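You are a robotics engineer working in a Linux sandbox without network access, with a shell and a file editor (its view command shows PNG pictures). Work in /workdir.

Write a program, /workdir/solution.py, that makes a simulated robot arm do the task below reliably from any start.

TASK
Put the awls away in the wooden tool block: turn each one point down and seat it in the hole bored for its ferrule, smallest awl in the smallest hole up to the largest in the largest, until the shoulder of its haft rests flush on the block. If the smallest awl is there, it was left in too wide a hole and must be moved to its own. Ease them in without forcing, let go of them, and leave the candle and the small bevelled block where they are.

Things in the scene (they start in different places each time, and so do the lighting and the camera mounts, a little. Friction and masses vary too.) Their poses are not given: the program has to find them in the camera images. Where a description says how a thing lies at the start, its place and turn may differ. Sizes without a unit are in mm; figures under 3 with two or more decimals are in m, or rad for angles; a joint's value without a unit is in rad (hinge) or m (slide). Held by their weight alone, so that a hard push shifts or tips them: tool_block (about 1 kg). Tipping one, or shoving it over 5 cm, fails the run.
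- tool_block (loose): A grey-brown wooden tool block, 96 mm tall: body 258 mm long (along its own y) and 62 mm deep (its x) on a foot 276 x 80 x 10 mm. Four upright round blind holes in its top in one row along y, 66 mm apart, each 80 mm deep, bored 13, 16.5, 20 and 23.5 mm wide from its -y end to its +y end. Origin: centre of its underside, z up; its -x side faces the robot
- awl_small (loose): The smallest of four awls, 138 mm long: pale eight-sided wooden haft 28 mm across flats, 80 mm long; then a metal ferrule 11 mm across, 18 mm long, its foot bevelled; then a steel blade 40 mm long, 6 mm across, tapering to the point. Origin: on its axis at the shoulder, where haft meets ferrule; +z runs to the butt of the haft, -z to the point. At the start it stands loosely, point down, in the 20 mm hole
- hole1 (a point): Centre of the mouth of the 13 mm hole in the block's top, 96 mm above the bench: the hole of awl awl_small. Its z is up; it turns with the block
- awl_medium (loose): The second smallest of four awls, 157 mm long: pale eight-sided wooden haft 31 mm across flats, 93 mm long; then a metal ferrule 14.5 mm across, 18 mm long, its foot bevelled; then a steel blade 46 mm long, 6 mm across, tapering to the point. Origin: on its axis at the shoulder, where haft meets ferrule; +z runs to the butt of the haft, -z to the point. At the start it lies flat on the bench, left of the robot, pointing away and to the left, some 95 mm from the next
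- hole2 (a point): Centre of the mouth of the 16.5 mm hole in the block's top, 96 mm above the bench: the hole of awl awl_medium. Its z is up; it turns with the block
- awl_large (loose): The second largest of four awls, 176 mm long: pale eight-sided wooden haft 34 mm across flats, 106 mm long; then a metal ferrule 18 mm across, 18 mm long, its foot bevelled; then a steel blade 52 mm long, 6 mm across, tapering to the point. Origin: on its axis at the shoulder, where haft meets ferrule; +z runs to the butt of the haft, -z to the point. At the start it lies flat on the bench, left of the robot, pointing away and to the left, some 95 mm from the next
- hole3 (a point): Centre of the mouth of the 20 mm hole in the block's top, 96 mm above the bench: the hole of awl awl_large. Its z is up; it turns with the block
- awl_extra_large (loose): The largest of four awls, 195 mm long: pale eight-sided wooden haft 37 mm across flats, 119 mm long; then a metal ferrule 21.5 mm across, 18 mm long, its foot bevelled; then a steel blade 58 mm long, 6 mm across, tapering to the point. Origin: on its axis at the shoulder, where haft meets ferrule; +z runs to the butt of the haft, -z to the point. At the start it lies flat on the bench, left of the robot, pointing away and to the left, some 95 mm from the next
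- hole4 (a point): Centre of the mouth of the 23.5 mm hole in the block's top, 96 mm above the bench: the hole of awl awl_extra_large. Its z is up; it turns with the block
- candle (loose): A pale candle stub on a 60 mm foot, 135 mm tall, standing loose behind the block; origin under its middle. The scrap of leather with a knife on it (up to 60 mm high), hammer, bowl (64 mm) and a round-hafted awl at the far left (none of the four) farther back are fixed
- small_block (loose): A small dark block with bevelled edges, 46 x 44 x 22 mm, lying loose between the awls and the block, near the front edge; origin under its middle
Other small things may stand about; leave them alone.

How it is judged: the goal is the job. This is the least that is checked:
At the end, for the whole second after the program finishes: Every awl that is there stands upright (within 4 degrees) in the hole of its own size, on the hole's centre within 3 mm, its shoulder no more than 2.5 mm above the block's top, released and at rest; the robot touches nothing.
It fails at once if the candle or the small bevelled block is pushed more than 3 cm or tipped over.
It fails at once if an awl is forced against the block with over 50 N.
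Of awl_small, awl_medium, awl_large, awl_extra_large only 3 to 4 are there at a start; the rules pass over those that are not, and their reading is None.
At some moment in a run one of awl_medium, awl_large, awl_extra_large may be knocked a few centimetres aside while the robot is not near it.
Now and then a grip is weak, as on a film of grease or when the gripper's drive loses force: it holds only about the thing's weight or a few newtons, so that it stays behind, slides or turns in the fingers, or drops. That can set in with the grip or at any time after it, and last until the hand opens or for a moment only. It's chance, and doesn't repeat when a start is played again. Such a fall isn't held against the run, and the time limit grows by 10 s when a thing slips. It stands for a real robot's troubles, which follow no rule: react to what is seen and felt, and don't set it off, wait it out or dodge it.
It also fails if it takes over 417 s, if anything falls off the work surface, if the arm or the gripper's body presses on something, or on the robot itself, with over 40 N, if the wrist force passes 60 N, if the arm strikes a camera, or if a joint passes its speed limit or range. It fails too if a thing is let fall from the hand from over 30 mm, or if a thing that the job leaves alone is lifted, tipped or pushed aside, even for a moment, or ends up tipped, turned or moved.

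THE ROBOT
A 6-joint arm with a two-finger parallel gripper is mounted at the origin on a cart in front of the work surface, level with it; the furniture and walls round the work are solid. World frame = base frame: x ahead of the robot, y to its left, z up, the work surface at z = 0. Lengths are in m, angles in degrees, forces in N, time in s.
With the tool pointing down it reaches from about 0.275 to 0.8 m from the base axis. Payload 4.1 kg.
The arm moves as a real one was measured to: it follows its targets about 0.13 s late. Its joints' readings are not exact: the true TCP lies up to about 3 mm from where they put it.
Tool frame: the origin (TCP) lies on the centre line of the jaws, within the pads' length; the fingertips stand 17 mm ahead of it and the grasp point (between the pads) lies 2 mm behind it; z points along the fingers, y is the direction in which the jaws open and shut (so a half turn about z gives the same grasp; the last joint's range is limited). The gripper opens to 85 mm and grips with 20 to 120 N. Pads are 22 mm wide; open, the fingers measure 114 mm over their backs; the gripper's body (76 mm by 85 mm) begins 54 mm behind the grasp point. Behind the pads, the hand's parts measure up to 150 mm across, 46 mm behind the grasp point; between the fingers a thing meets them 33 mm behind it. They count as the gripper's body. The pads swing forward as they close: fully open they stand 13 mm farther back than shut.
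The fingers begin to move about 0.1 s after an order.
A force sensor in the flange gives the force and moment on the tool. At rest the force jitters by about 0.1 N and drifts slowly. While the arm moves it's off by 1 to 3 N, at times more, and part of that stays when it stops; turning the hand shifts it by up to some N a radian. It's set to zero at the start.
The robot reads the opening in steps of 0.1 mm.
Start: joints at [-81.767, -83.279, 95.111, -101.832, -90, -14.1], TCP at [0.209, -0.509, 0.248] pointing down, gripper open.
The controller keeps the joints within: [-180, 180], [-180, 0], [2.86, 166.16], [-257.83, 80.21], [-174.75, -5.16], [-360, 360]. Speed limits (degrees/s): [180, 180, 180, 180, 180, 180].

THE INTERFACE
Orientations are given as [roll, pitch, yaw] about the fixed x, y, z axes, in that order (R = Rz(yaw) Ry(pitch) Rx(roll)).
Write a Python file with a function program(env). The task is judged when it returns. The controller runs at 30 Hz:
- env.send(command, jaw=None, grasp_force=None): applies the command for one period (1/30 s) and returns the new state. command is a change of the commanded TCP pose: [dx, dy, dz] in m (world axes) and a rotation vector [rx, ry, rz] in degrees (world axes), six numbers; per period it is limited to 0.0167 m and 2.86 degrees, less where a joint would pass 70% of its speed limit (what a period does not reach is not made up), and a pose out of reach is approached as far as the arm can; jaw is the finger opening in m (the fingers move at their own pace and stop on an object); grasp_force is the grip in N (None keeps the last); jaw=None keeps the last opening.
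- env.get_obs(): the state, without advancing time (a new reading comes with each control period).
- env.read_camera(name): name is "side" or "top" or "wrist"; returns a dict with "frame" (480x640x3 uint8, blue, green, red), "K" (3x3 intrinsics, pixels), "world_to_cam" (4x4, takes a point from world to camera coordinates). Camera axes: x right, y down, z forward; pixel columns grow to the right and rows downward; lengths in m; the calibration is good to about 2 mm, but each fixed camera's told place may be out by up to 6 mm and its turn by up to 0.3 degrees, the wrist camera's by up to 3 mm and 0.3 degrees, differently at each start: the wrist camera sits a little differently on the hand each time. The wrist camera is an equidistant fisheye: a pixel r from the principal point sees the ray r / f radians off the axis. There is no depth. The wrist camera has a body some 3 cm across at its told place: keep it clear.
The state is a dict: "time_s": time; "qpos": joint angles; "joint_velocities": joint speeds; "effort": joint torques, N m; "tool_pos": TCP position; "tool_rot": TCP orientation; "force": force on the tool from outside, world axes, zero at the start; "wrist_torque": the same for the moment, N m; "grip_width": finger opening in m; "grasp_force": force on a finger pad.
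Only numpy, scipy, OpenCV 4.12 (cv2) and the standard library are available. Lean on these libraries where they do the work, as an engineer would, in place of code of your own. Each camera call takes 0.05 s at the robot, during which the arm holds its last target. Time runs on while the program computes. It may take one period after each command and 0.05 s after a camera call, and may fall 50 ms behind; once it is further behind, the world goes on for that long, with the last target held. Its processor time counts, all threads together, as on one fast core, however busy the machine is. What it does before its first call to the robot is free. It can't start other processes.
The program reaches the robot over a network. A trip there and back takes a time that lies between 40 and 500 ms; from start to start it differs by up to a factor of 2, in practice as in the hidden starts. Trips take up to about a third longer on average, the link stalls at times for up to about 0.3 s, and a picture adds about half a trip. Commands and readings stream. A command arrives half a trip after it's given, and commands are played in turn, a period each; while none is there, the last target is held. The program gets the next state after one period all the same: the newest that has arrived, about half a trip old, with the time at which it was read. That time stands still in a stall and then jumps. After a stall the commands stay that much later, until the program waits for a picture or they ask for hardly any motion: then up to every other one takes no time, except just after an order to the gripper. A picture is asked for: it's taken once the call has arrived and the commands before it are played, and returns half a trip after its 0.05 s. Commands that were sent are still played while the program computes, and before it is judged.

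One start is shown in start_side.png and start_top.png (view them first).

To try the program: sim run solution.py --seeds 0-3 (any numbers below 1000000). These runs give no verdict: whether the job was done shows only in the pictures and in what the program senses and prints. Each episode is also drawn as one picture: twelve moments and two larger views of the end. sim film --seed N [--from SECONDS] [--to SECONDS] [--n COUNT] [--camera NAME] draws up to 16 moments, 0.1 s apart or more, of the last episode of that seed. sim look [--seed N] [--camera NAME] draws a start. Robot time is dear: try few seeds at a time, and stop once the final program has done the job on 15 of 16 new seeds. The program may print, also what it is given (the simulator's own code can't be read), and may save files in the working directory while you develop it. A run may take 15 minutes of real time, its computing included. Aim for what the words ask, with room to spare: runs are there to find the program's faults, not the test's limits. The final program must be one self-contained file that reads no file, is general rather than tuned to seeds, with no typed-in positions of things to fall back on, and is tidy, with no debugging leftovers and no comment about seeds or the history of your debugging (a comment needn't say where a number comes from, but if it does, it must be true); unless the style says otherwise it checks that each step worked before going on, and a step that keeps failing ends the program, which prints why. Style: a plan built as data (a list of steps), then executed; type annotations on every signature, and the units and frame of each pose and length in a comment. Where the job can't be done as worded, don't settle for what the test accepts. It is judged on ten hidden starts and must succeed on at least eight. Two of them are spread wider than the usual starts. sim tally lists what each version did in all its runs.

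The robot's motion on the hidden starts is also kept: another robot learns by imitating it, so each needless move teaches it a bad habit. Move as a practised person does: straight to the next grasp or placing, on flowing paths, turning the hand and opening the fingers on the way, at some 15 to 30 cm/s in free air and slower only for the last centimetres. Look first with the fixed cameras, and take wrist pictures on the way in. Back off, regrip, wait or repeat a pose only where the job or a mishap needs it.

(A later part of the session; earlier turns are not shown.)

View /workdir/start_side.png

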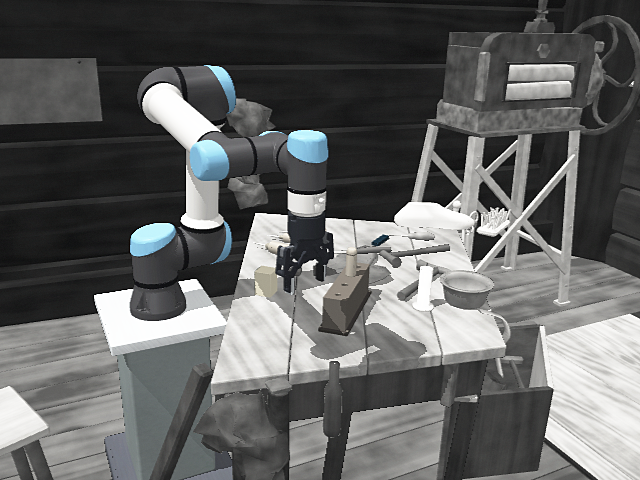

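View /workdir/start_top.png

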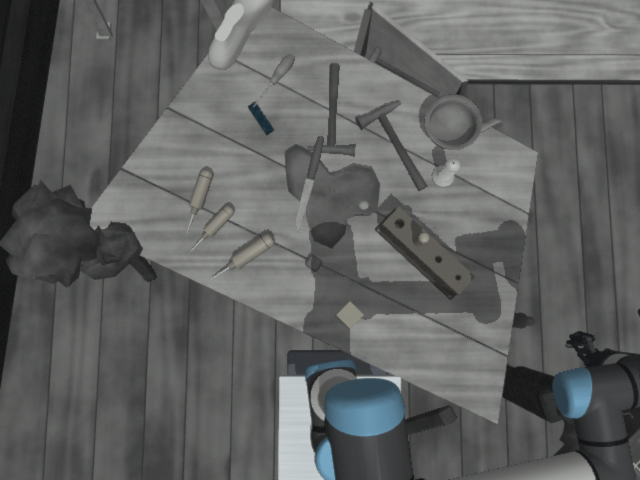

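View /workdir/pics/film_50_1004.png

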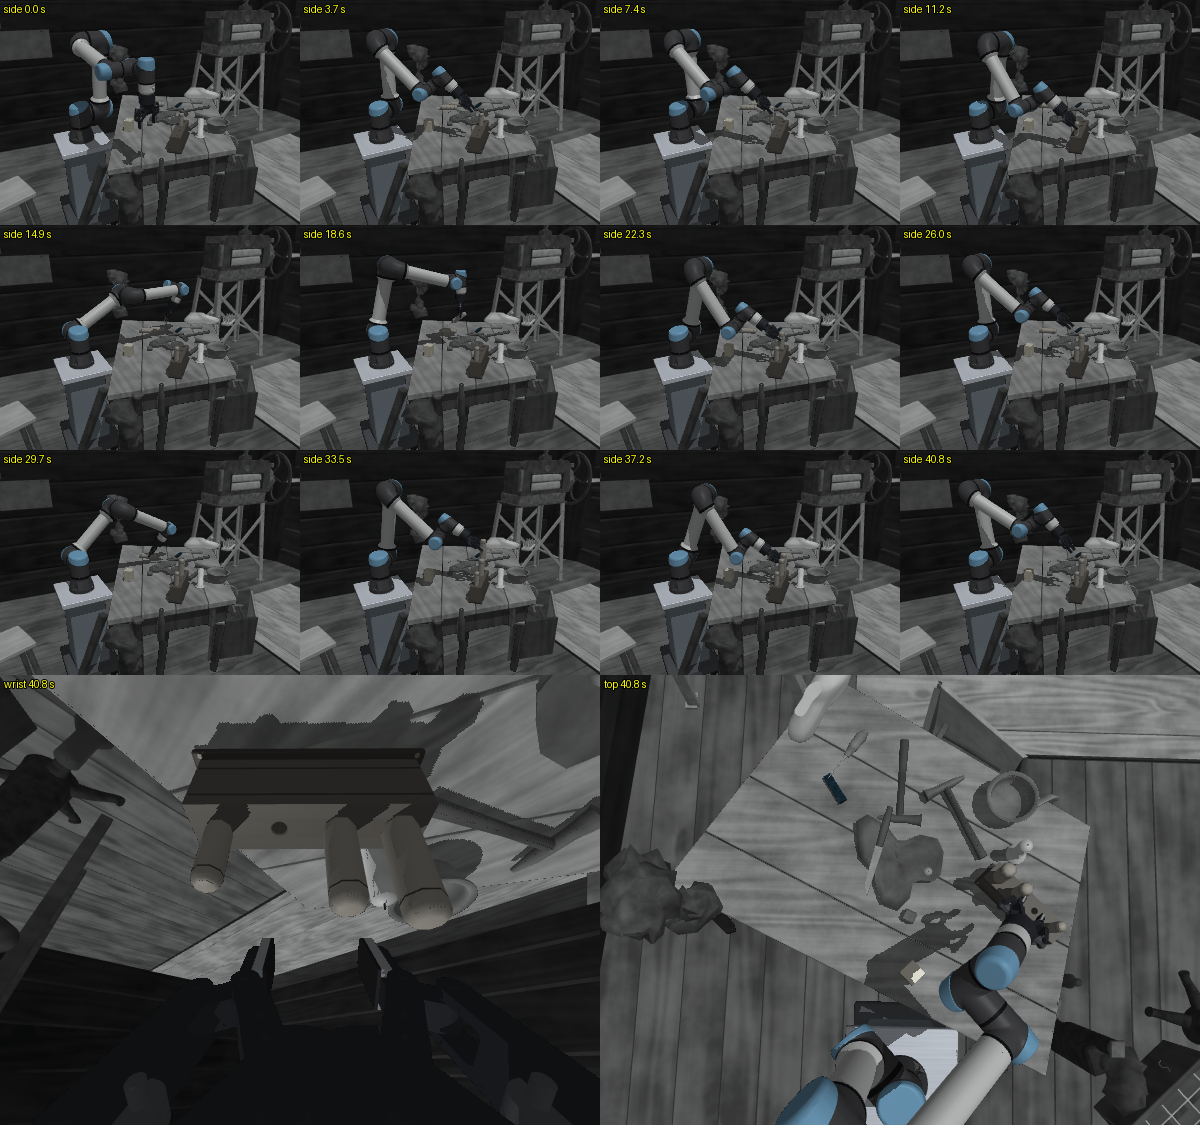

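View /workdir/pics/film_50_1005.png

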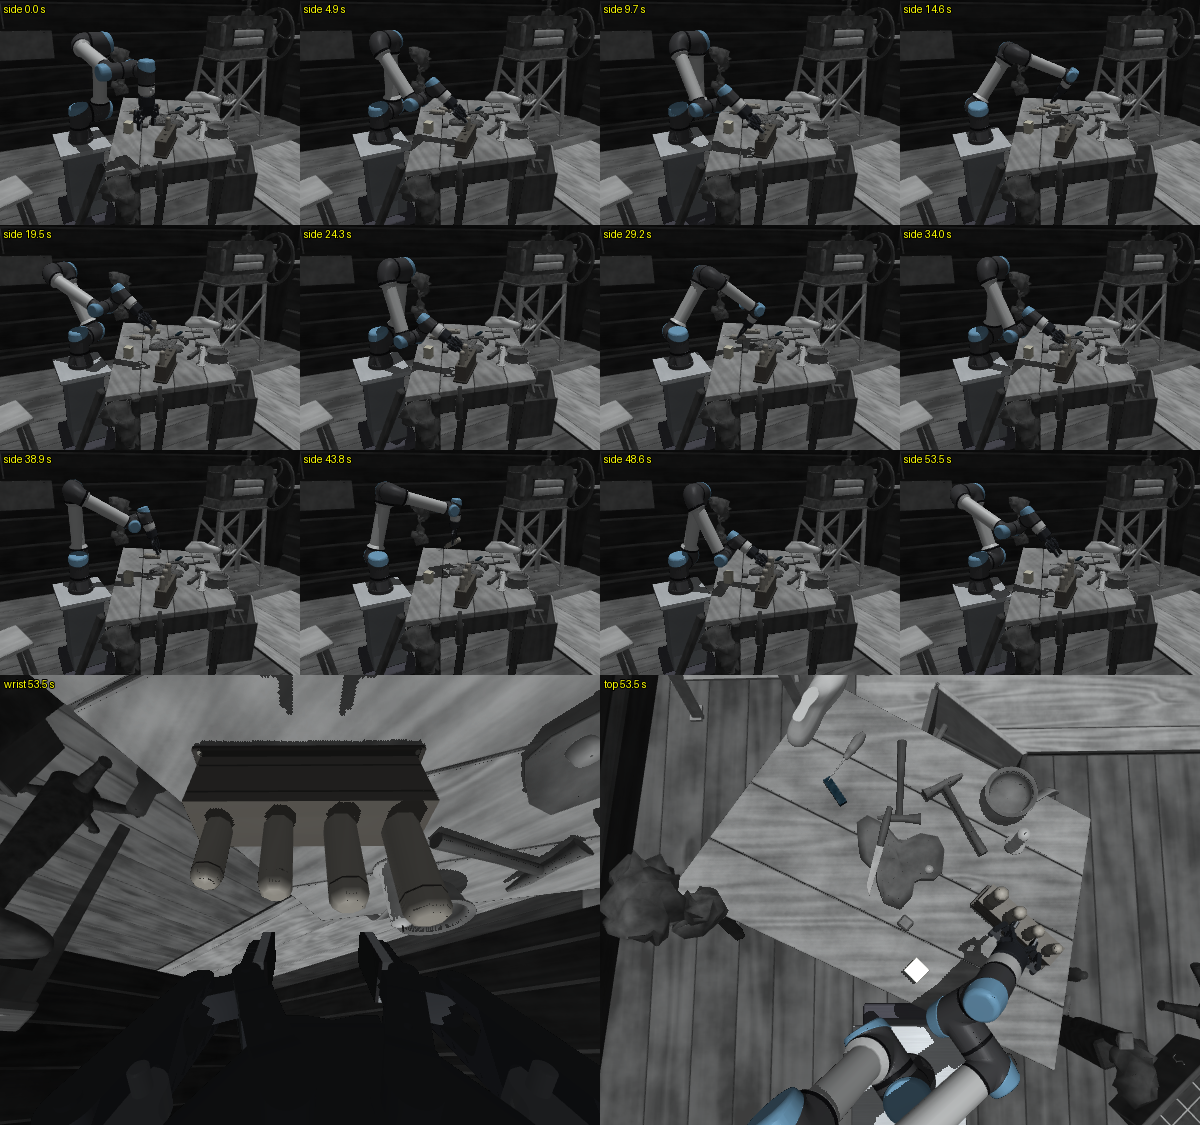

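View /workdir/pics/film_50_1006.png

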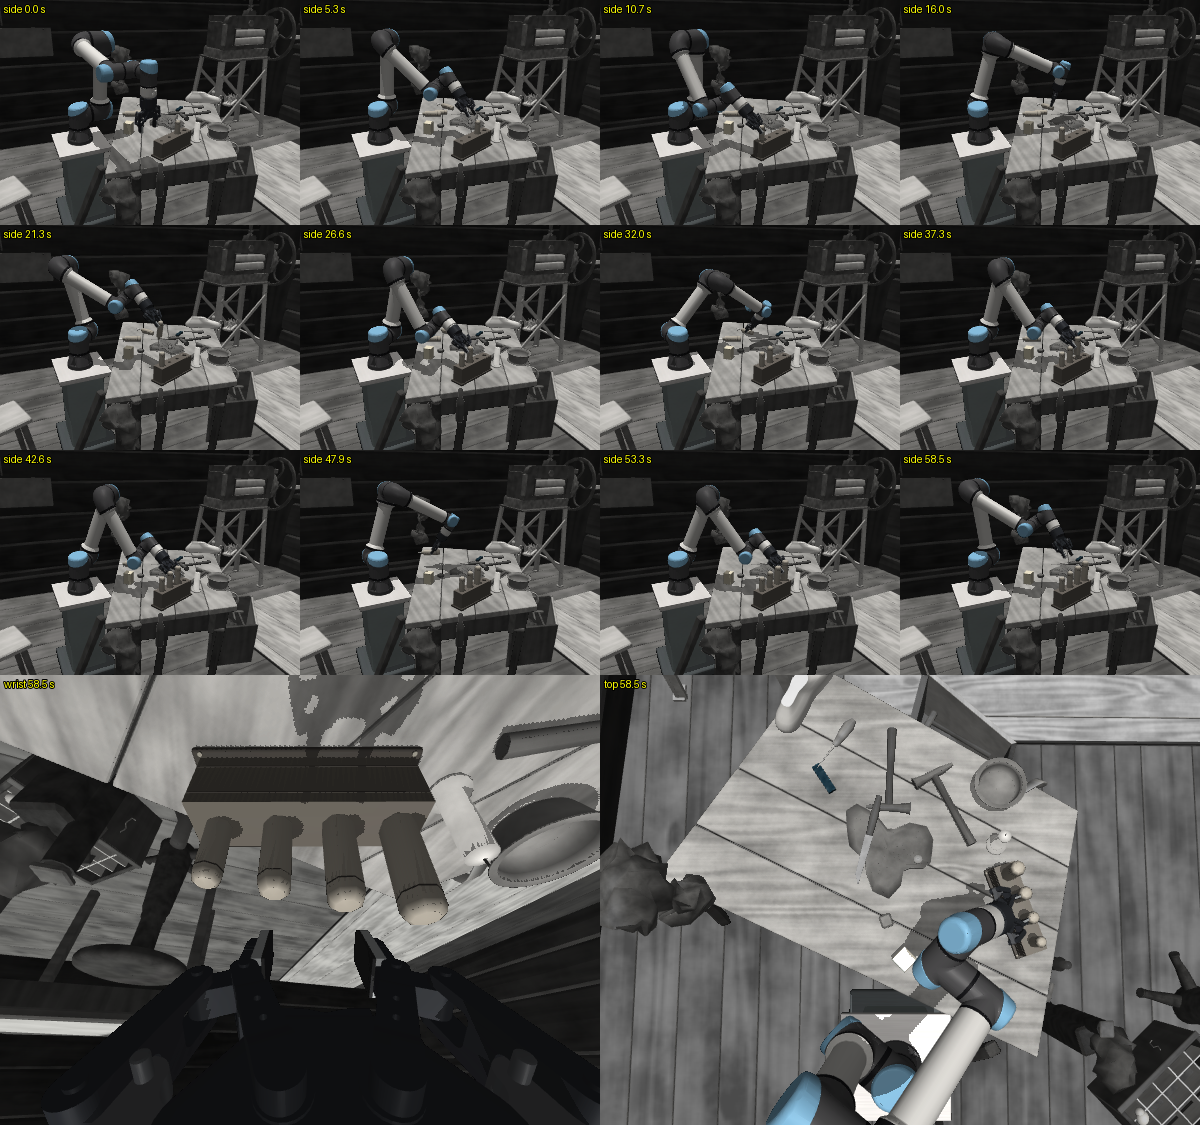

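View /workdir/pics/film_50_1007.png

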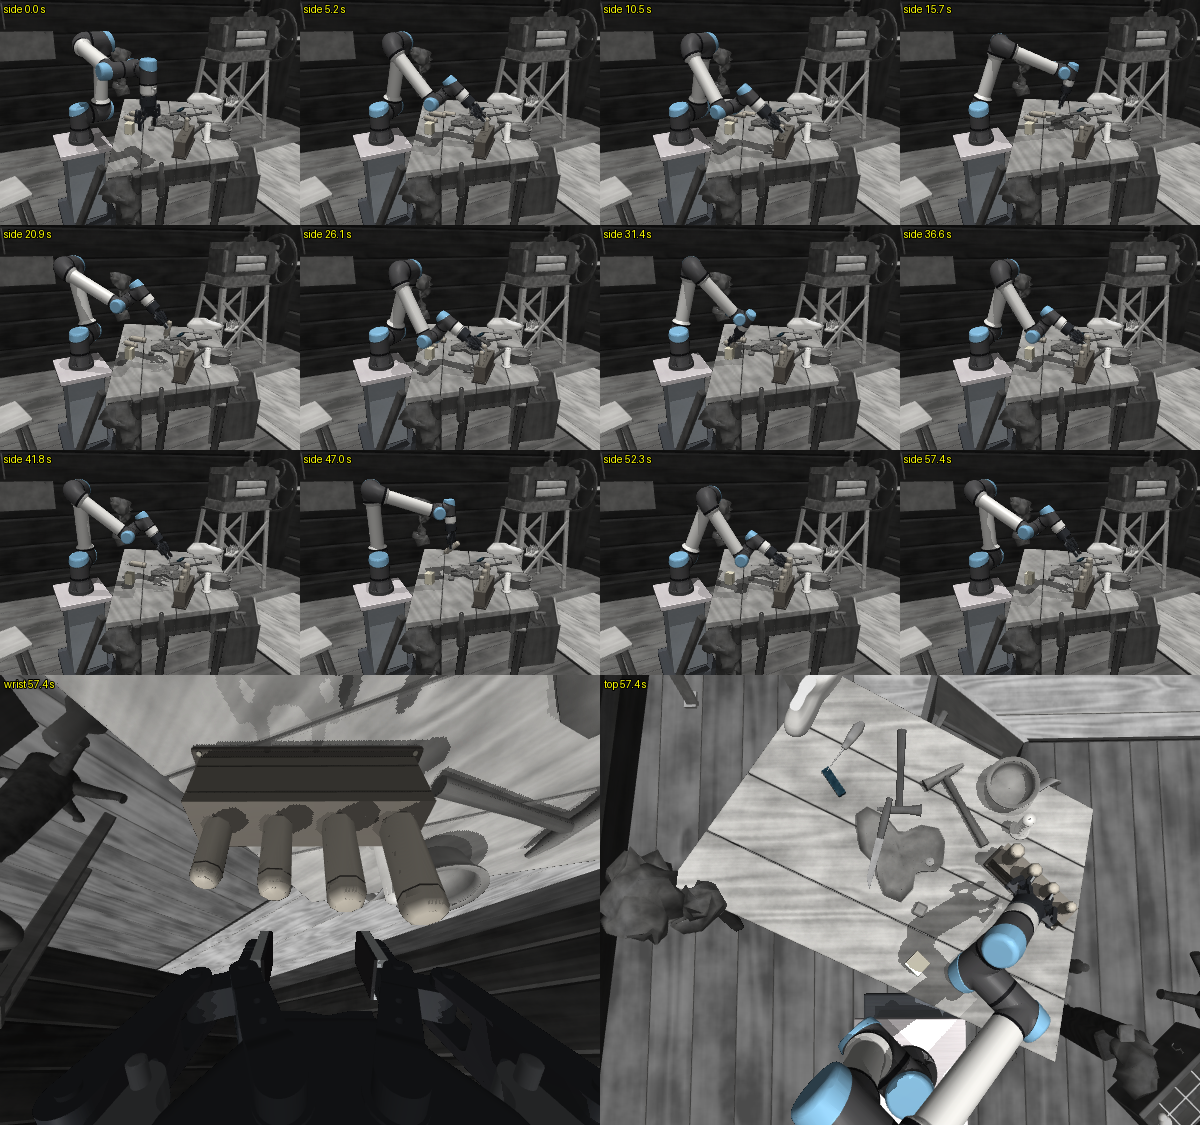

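```bash
cd /workdir && sim run solution.py --seeds 1008-1011
```

```text
seed 1008: ran (42.98 s, 0.84 s of it while the program computed)
  peaks (forces smoothed over 0.04 s; joint_speed as a share of its limit): {'wrist_N': 16.44, 'joint_speed': 0.64}
  printed:
    Seated: small awl, medium awl, large awl
seed 1009: ran (59.8 s, 1.38 s of it while the program computed)
  peaks (forces smoothed over 0.04 s; joint_speed as a share of its limit): {'wrist_N': 18.07, 'joint_speed': 0.68}
  printed:
    16.2 s, carry (medium awl): the grip went slack
    45.5 s, carry (extra large awl): the awl slipped out of the fingers
    Seated: small awl, medium awl, large awl, extra large awl
seed 1010: ran (41.28 s, 0.92 s of it while the program computed)
  peaks (forces smoothed over 0.04 s; joint_speed as a share of its limit): {'wrist_N': 15.23, 'joint_speed': 0.57}
  printed:
    Seated: small awl, medium awl, large awl
seed 1011: ran (42.78 s, 0.83 s of it while the program computed)
  peaks (forces smoothed over 0.04 s; joint_speed as a share of its limit): {'wrist_N': 18.16, 'joint_speed': 0.65}
  printed:
    Seated: small awl, medium awl, large awl
seed 1008 drawn, picture: /workdir/pics/film_54_1008.png
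seed 1009 drawn, picture: /workdir/pics/film_54_1009.png
seed 1010 drawn, picture: /workdir/pics/film_54_1010.png
seed 1011 drawn, picture: /workdir/pics/film_54_1011.png
4 run
```

View /workdir/pics/film_54_1008.png

View /workdir/pics/film_54_1009.png

View /workdir/pics/film_54_1010.png

View /workdir/pics/film_54_1011.png

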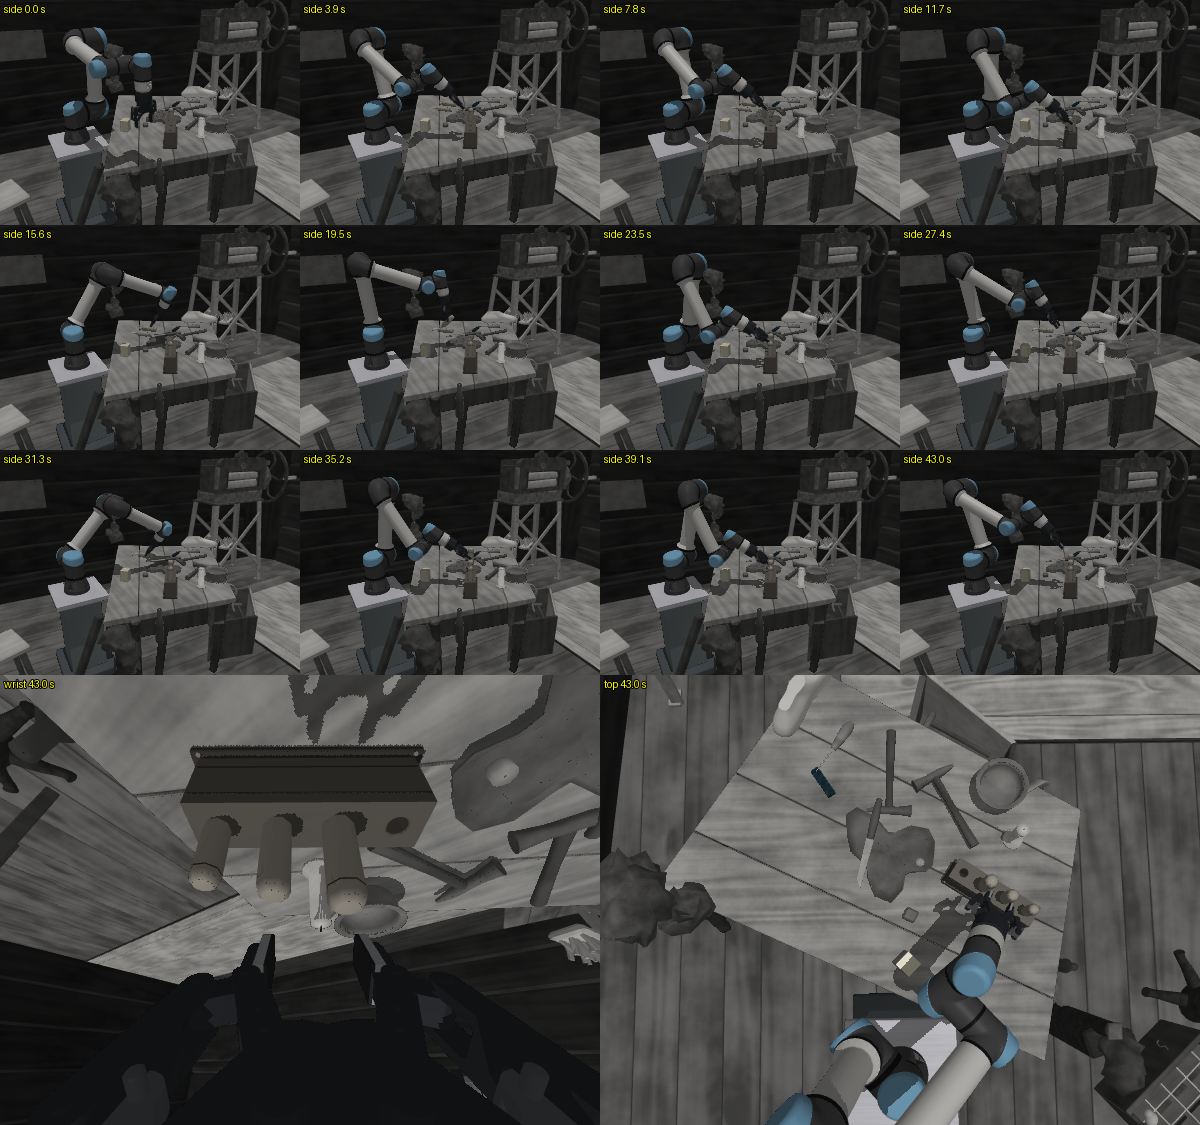

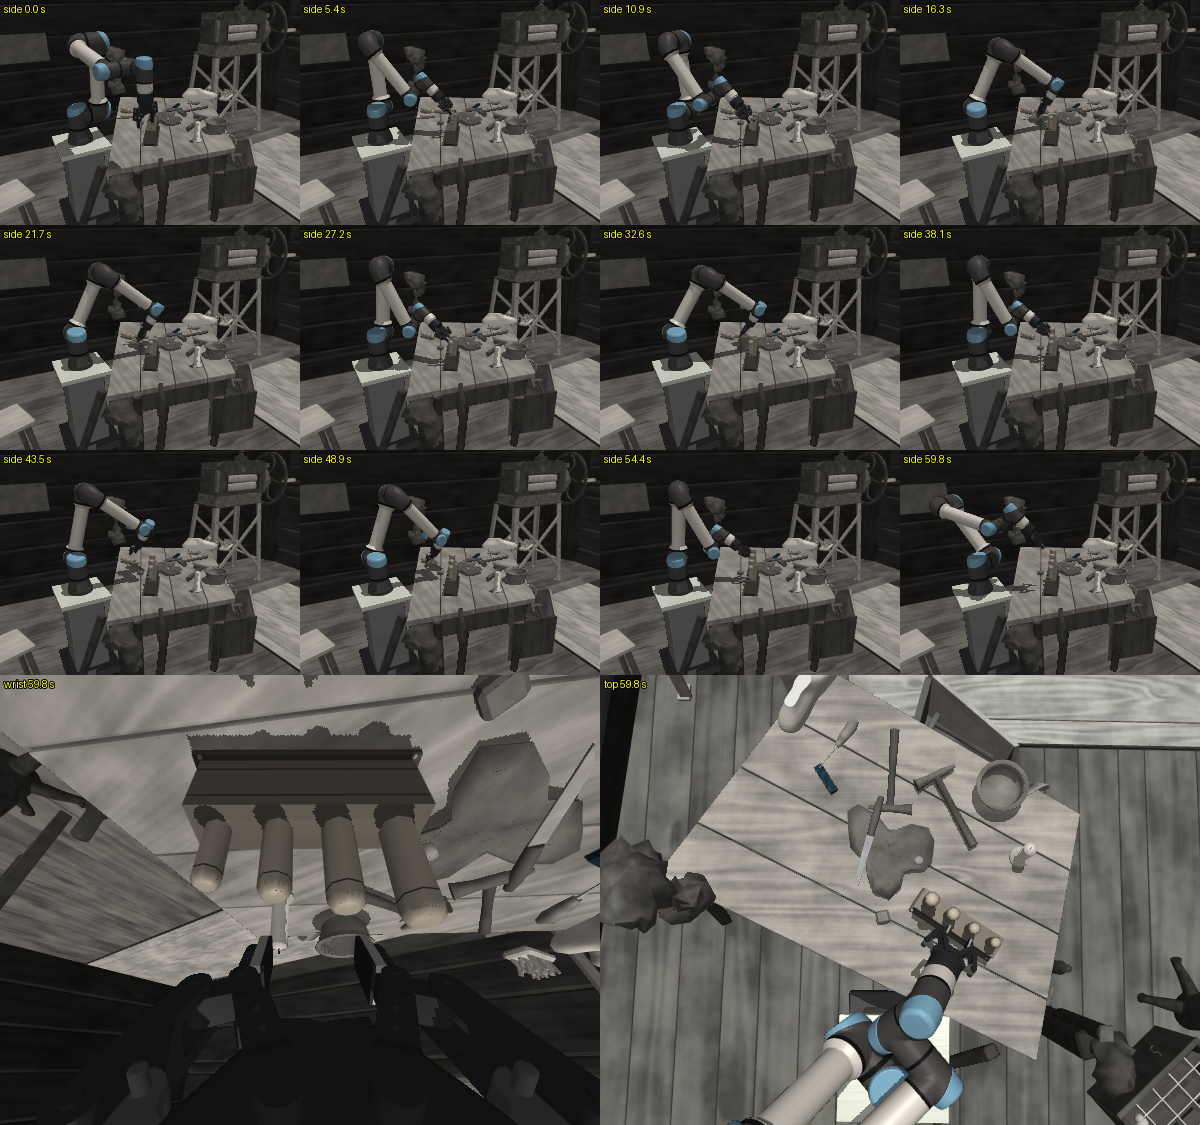

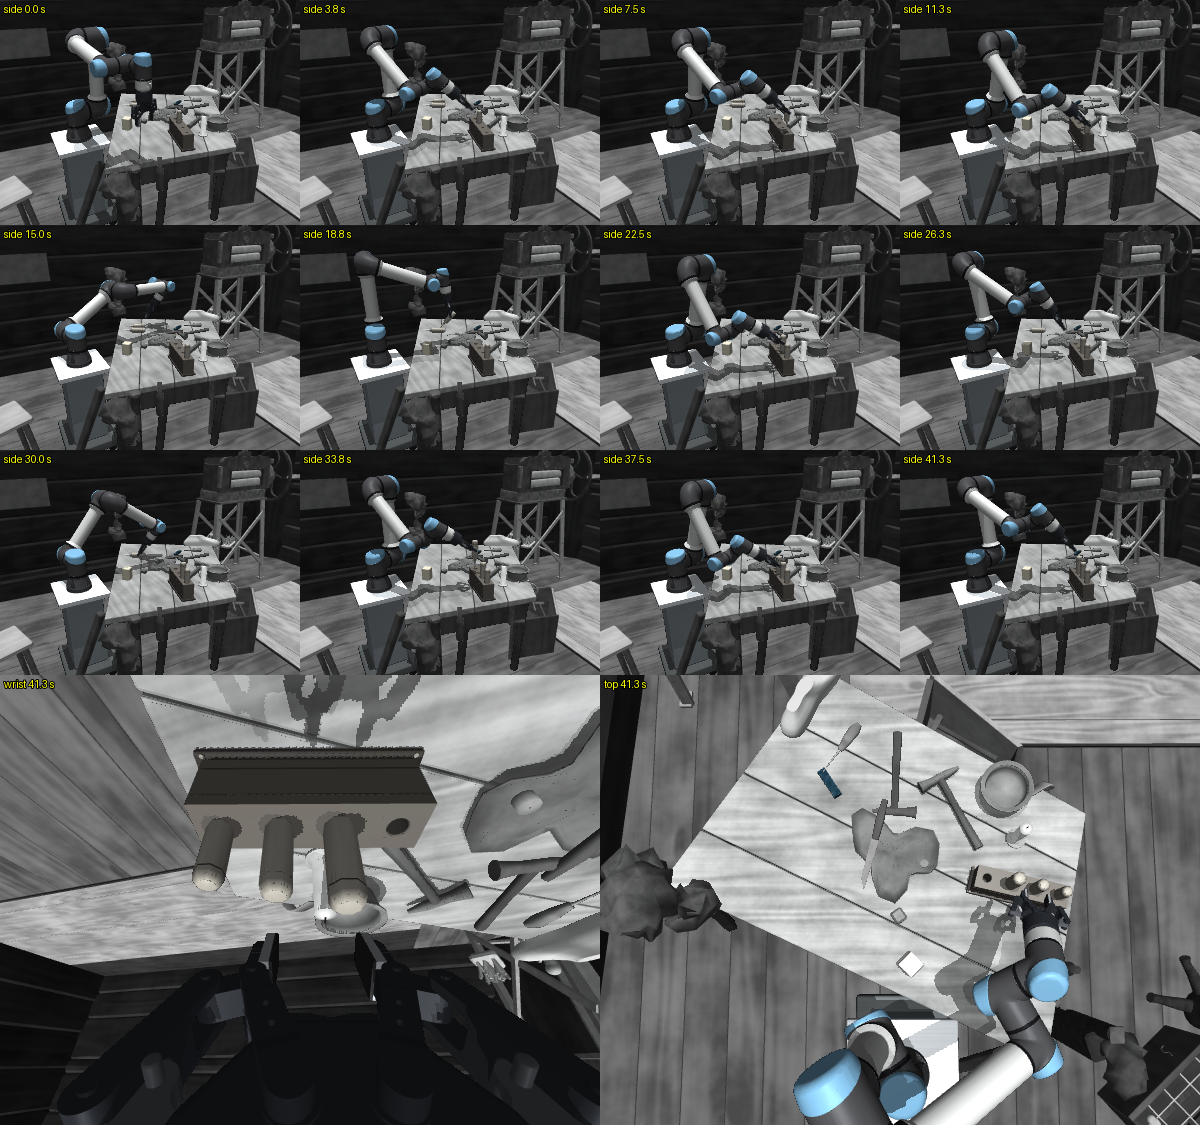

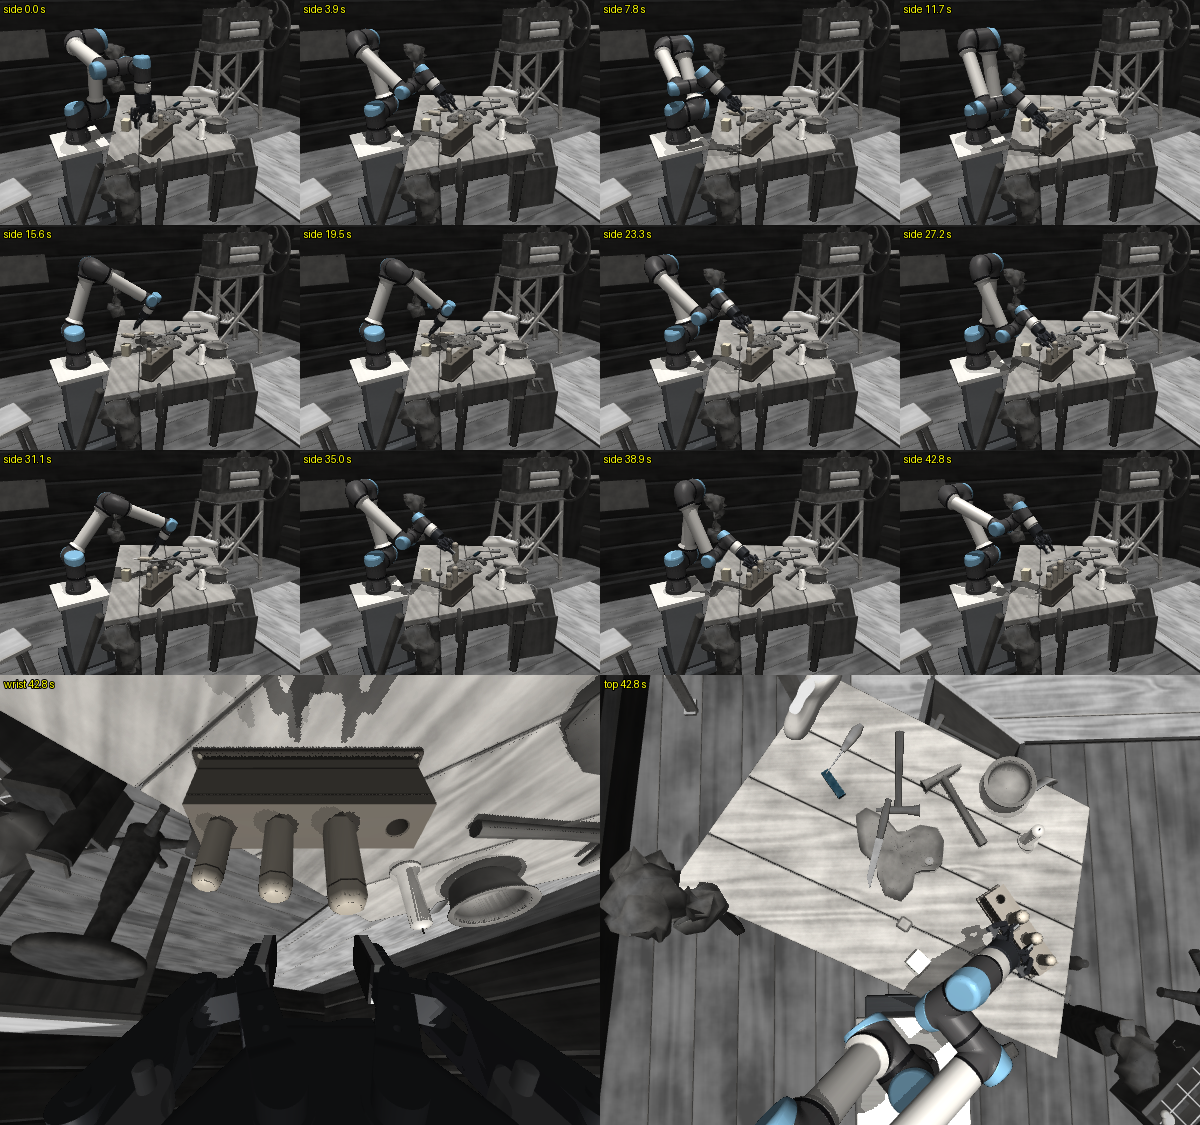

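```bash
cd /workdir && sim run solution.py --seeds 1012-1015
```

```text
seed 1012: ran (52.33 s, 1.52 s of it while the program computed)
  peaks (forces smoothed over 0.04 s; joint_speed as a share of its limit): {'wrist_N': 17.92, 'joint_speed': 0.69}
  printed:
    26.2 s, approach (large awl): it does not lie where it was seen
    Seated: small awl, medium awl, large awl, extra large awl
seed 1013: ran (54.5 s, 1.14 s of it while the program computed)
  peaks (forces smoothed over 0.04 s; joint_speed as a share of its limit): {'wrist_N': 14.87, 'joint_speed': 0.66}
  printed:
    Seated: small awl, medium awl, large awl, extra large awl
seed 1014: ran (38.98 s, 0.71 s of it while the program computed)
  peaks (forces smoothed over 0.04 s; joint_speed as a share of its limit): {'wrist_N': 16.92, 'joint_speed': 0.6}
  printed:
    Seated: small awl, medium awl, large awl
seed 1015: ran (44.86 s, 0.73 s of it while the program computed)
  peaks (forces smoothed over 0.04 s; joint_speed as a share of its limit): {'wrist_N': 16.26, 'joint_speed': 0.63}
  printed:
    Seated: small awl, medium awl, large awl
seed 1012 drawn, picture: /workdir/pics/film_58_1012.png
seed 1013 drawn, picture: /workdir/pics/film_58_1013.png
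seed 1014 drawn, picture: /workdir/pics/film_58_1014.png
seed 1015 drawn, picture: /workdir/pics/film_58_1015.png
4 run
```

View /workdir/pics/film_58_1012.png

View /workdir/pics/film_58_1013.png

View /workdir/pics/film_58_1014.png

View /workdir/pics/film_58_1015.png

```bash
cd /workdir && sim tally; md5sum solution.py; grep -n -i "seed\|open(\|pickle\|debug" solution.py; sim film --seed 1012 --from 8 --to 30 --n 12 --camera top
```

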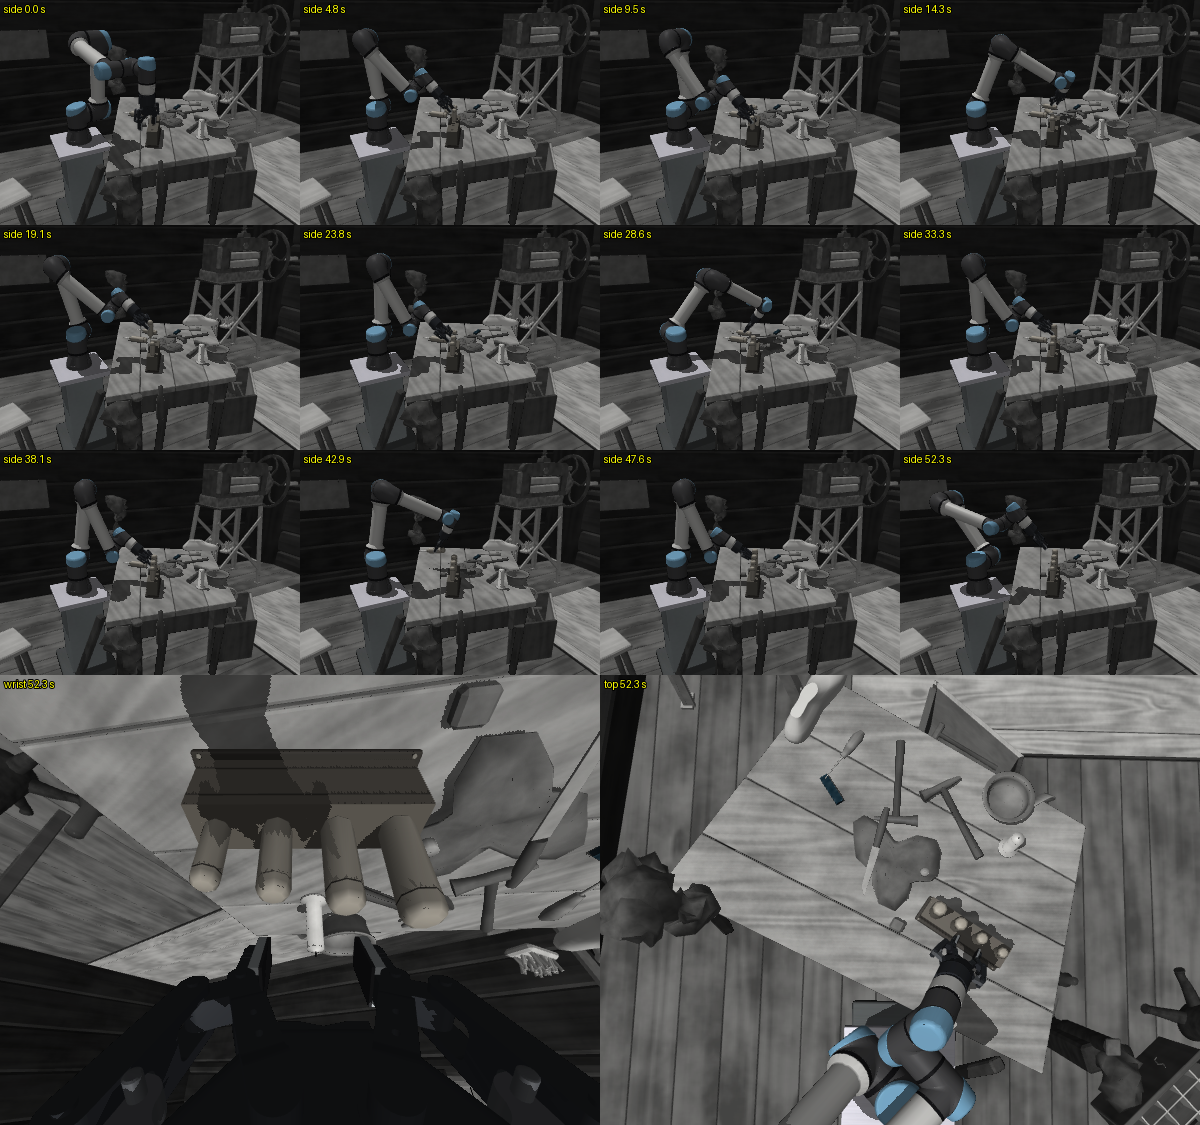

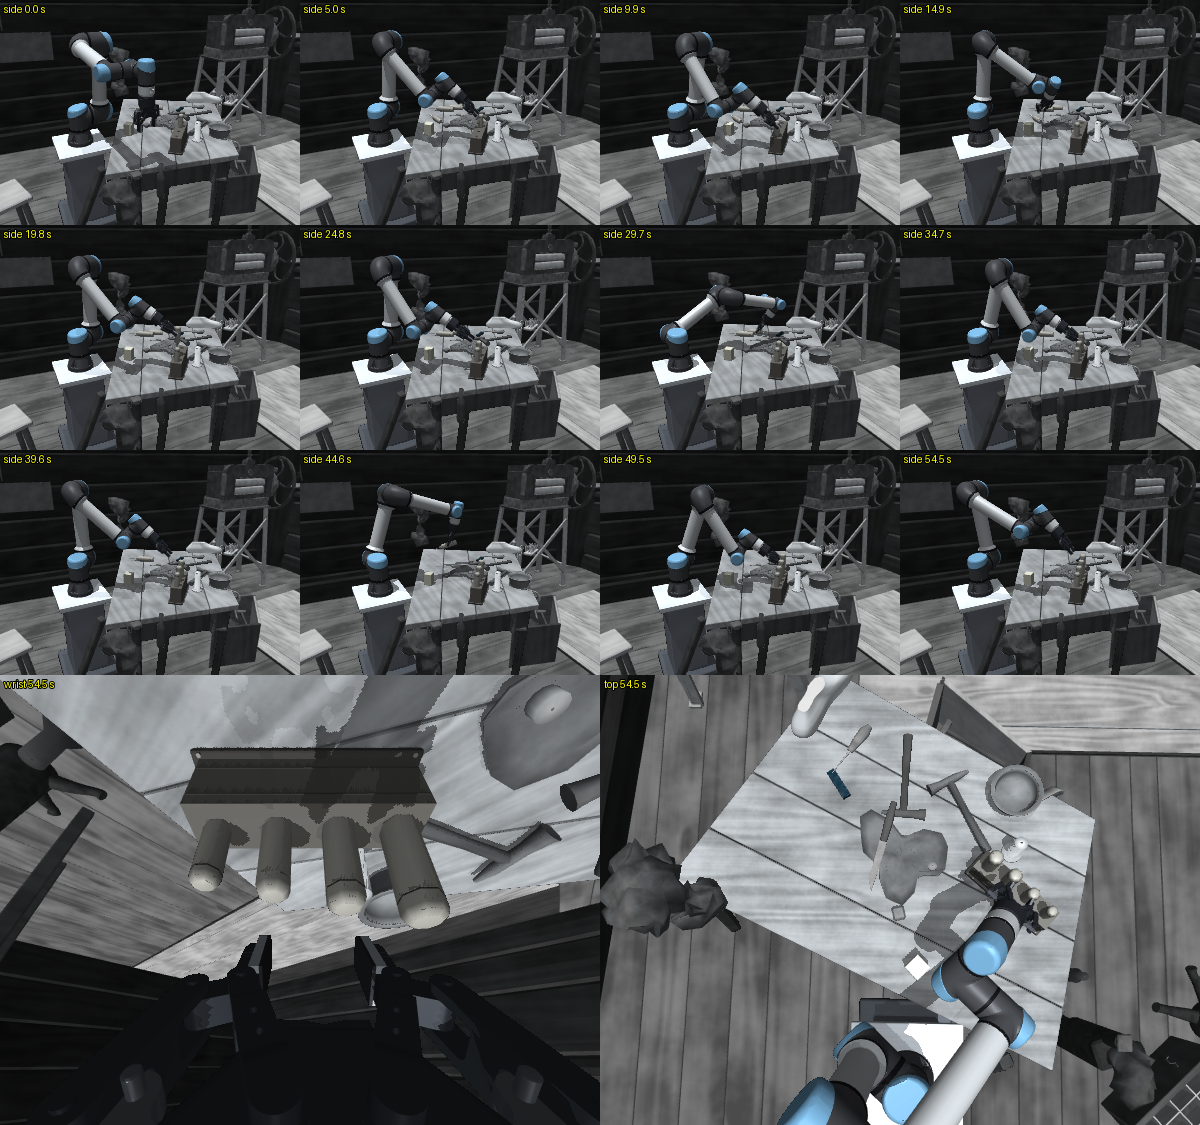

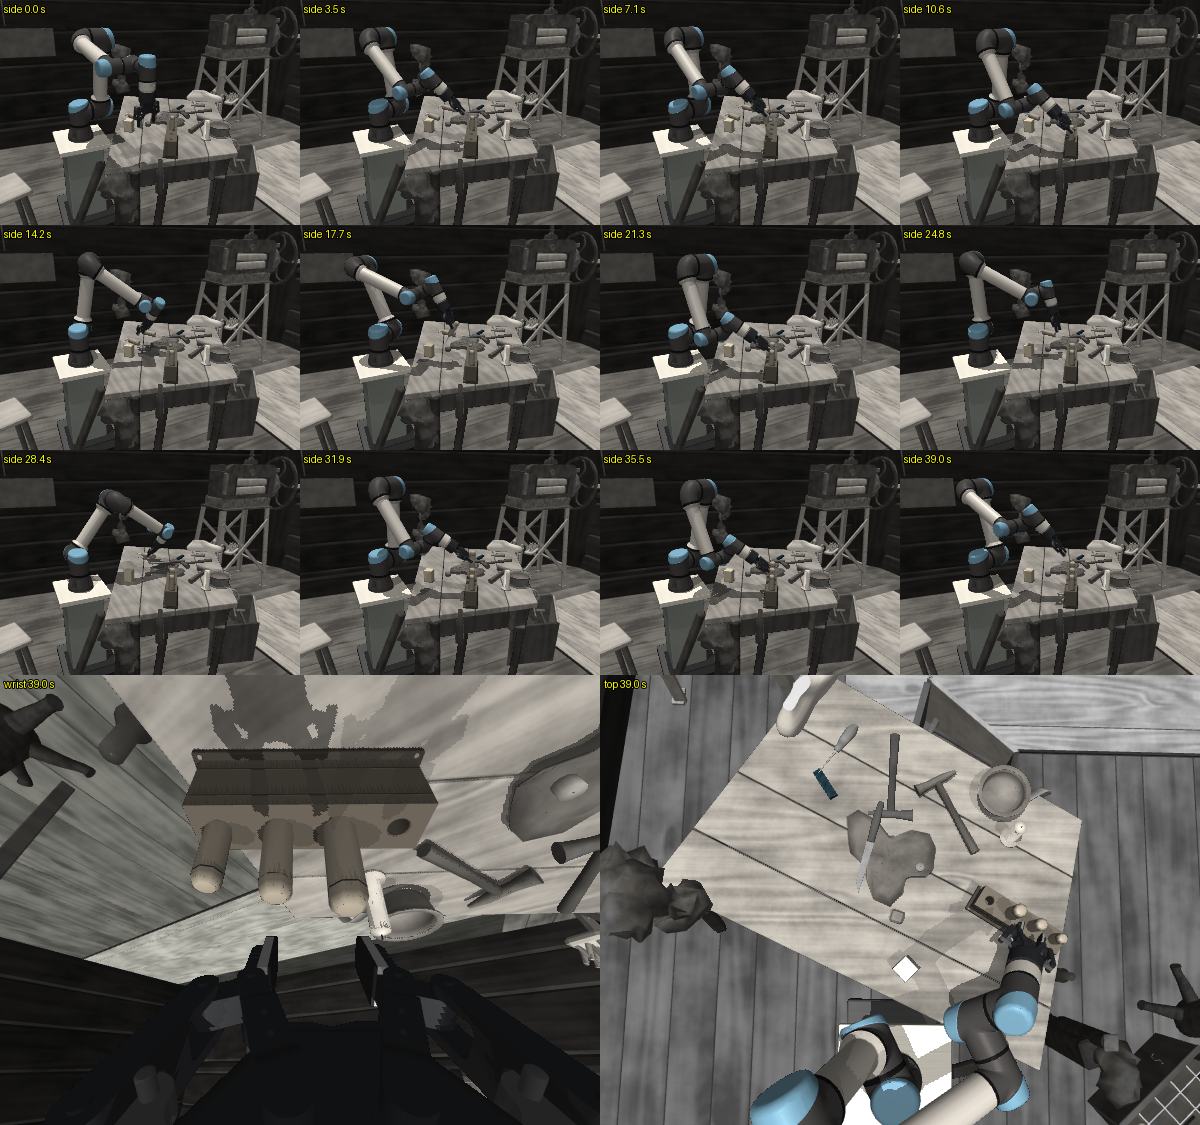

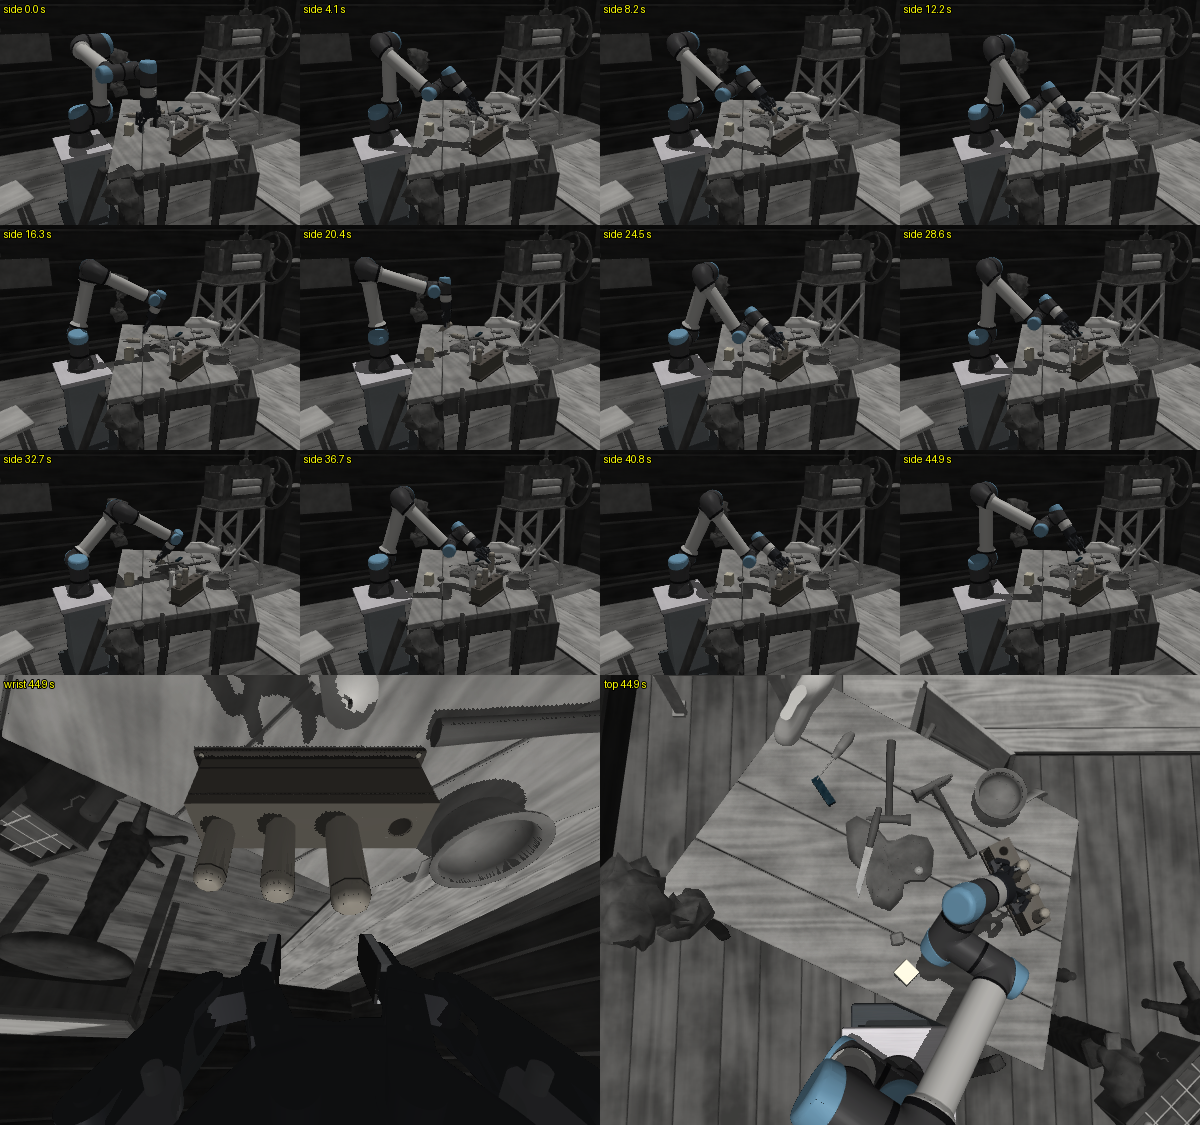

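```text
versions 1-5: 12 runs
version 6, devrun.py: 4 runs, on seeds 1-4; peak wrist force 17 N, highest fall 0 mm, largest shift of a thing to be left alone 0 mm
version 7, devrun.py: 6 runs, on seeds 7-8,25,42,106,110; peak wrist force 21 N, highest fall 0 mm, largest shift of a thing to be left alone 0 mm
version 8, f1.py: 1 runs, on seeds 0; peak wrist force 36 N, highest fall 86 mm, largest shift of a thing to be left alone 0 mm
version 9, f2.py: 1 runs, on seeds 5; peak wrist force 60 N, highest fall 156 mm, largest shift of a thing to be left alone 0 mm
version 10, f2.py: 3 runs, on seeds 5,9-10; peak wrist force 29 N, highest fall 532 mm, largest shift of a thing to be left alone 0 mm
version 11, f2.py: 2 runs, on seeds 11-12; peak wrist force 17 N, highest fall 0 mm, largest shift of a thing to be left alone 0 mm
version 12, devrun.py: 5 runs, on seeds 11,28,78,91,106; peak wrist force 18 N, highest fall 0 mm, largest shift of a thing to be left alone 0 mm
version 13, devrun.py: 1 runs, on seeds 78; peak wrist force 14 N, highest fall 0 mm, largest shift of a thing to be left alone 0 mm
version 14, f1.py: 1 runs, on seeds 42; peak wrist force 60 N, highest fall 97 mm, largest shift of a thing to be left alone 0 mm
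version 15, f2.py: 2 runs, on seeds 13,16; peak wrist force 18 N, highest fall 89 mm, largest shift of a thing to be left alone 259 mm
version 16, devrun.py: 4 runs, on seeds 20,24,53,79; peak wrist force 17 N, highest fall 0 mm, largest shift of a thing to be left alone 0 mm
version 17, solution.py as it stands: 16 runs, on seeds 1000-1015; peak wrist force 18 N, highest fall 0 mm, largest shift of a thing to be left alone 0 mm
1fb364ab110265141b38778238436c71  solution.py
picture: /workdir/pics/part_4_1012.png
```

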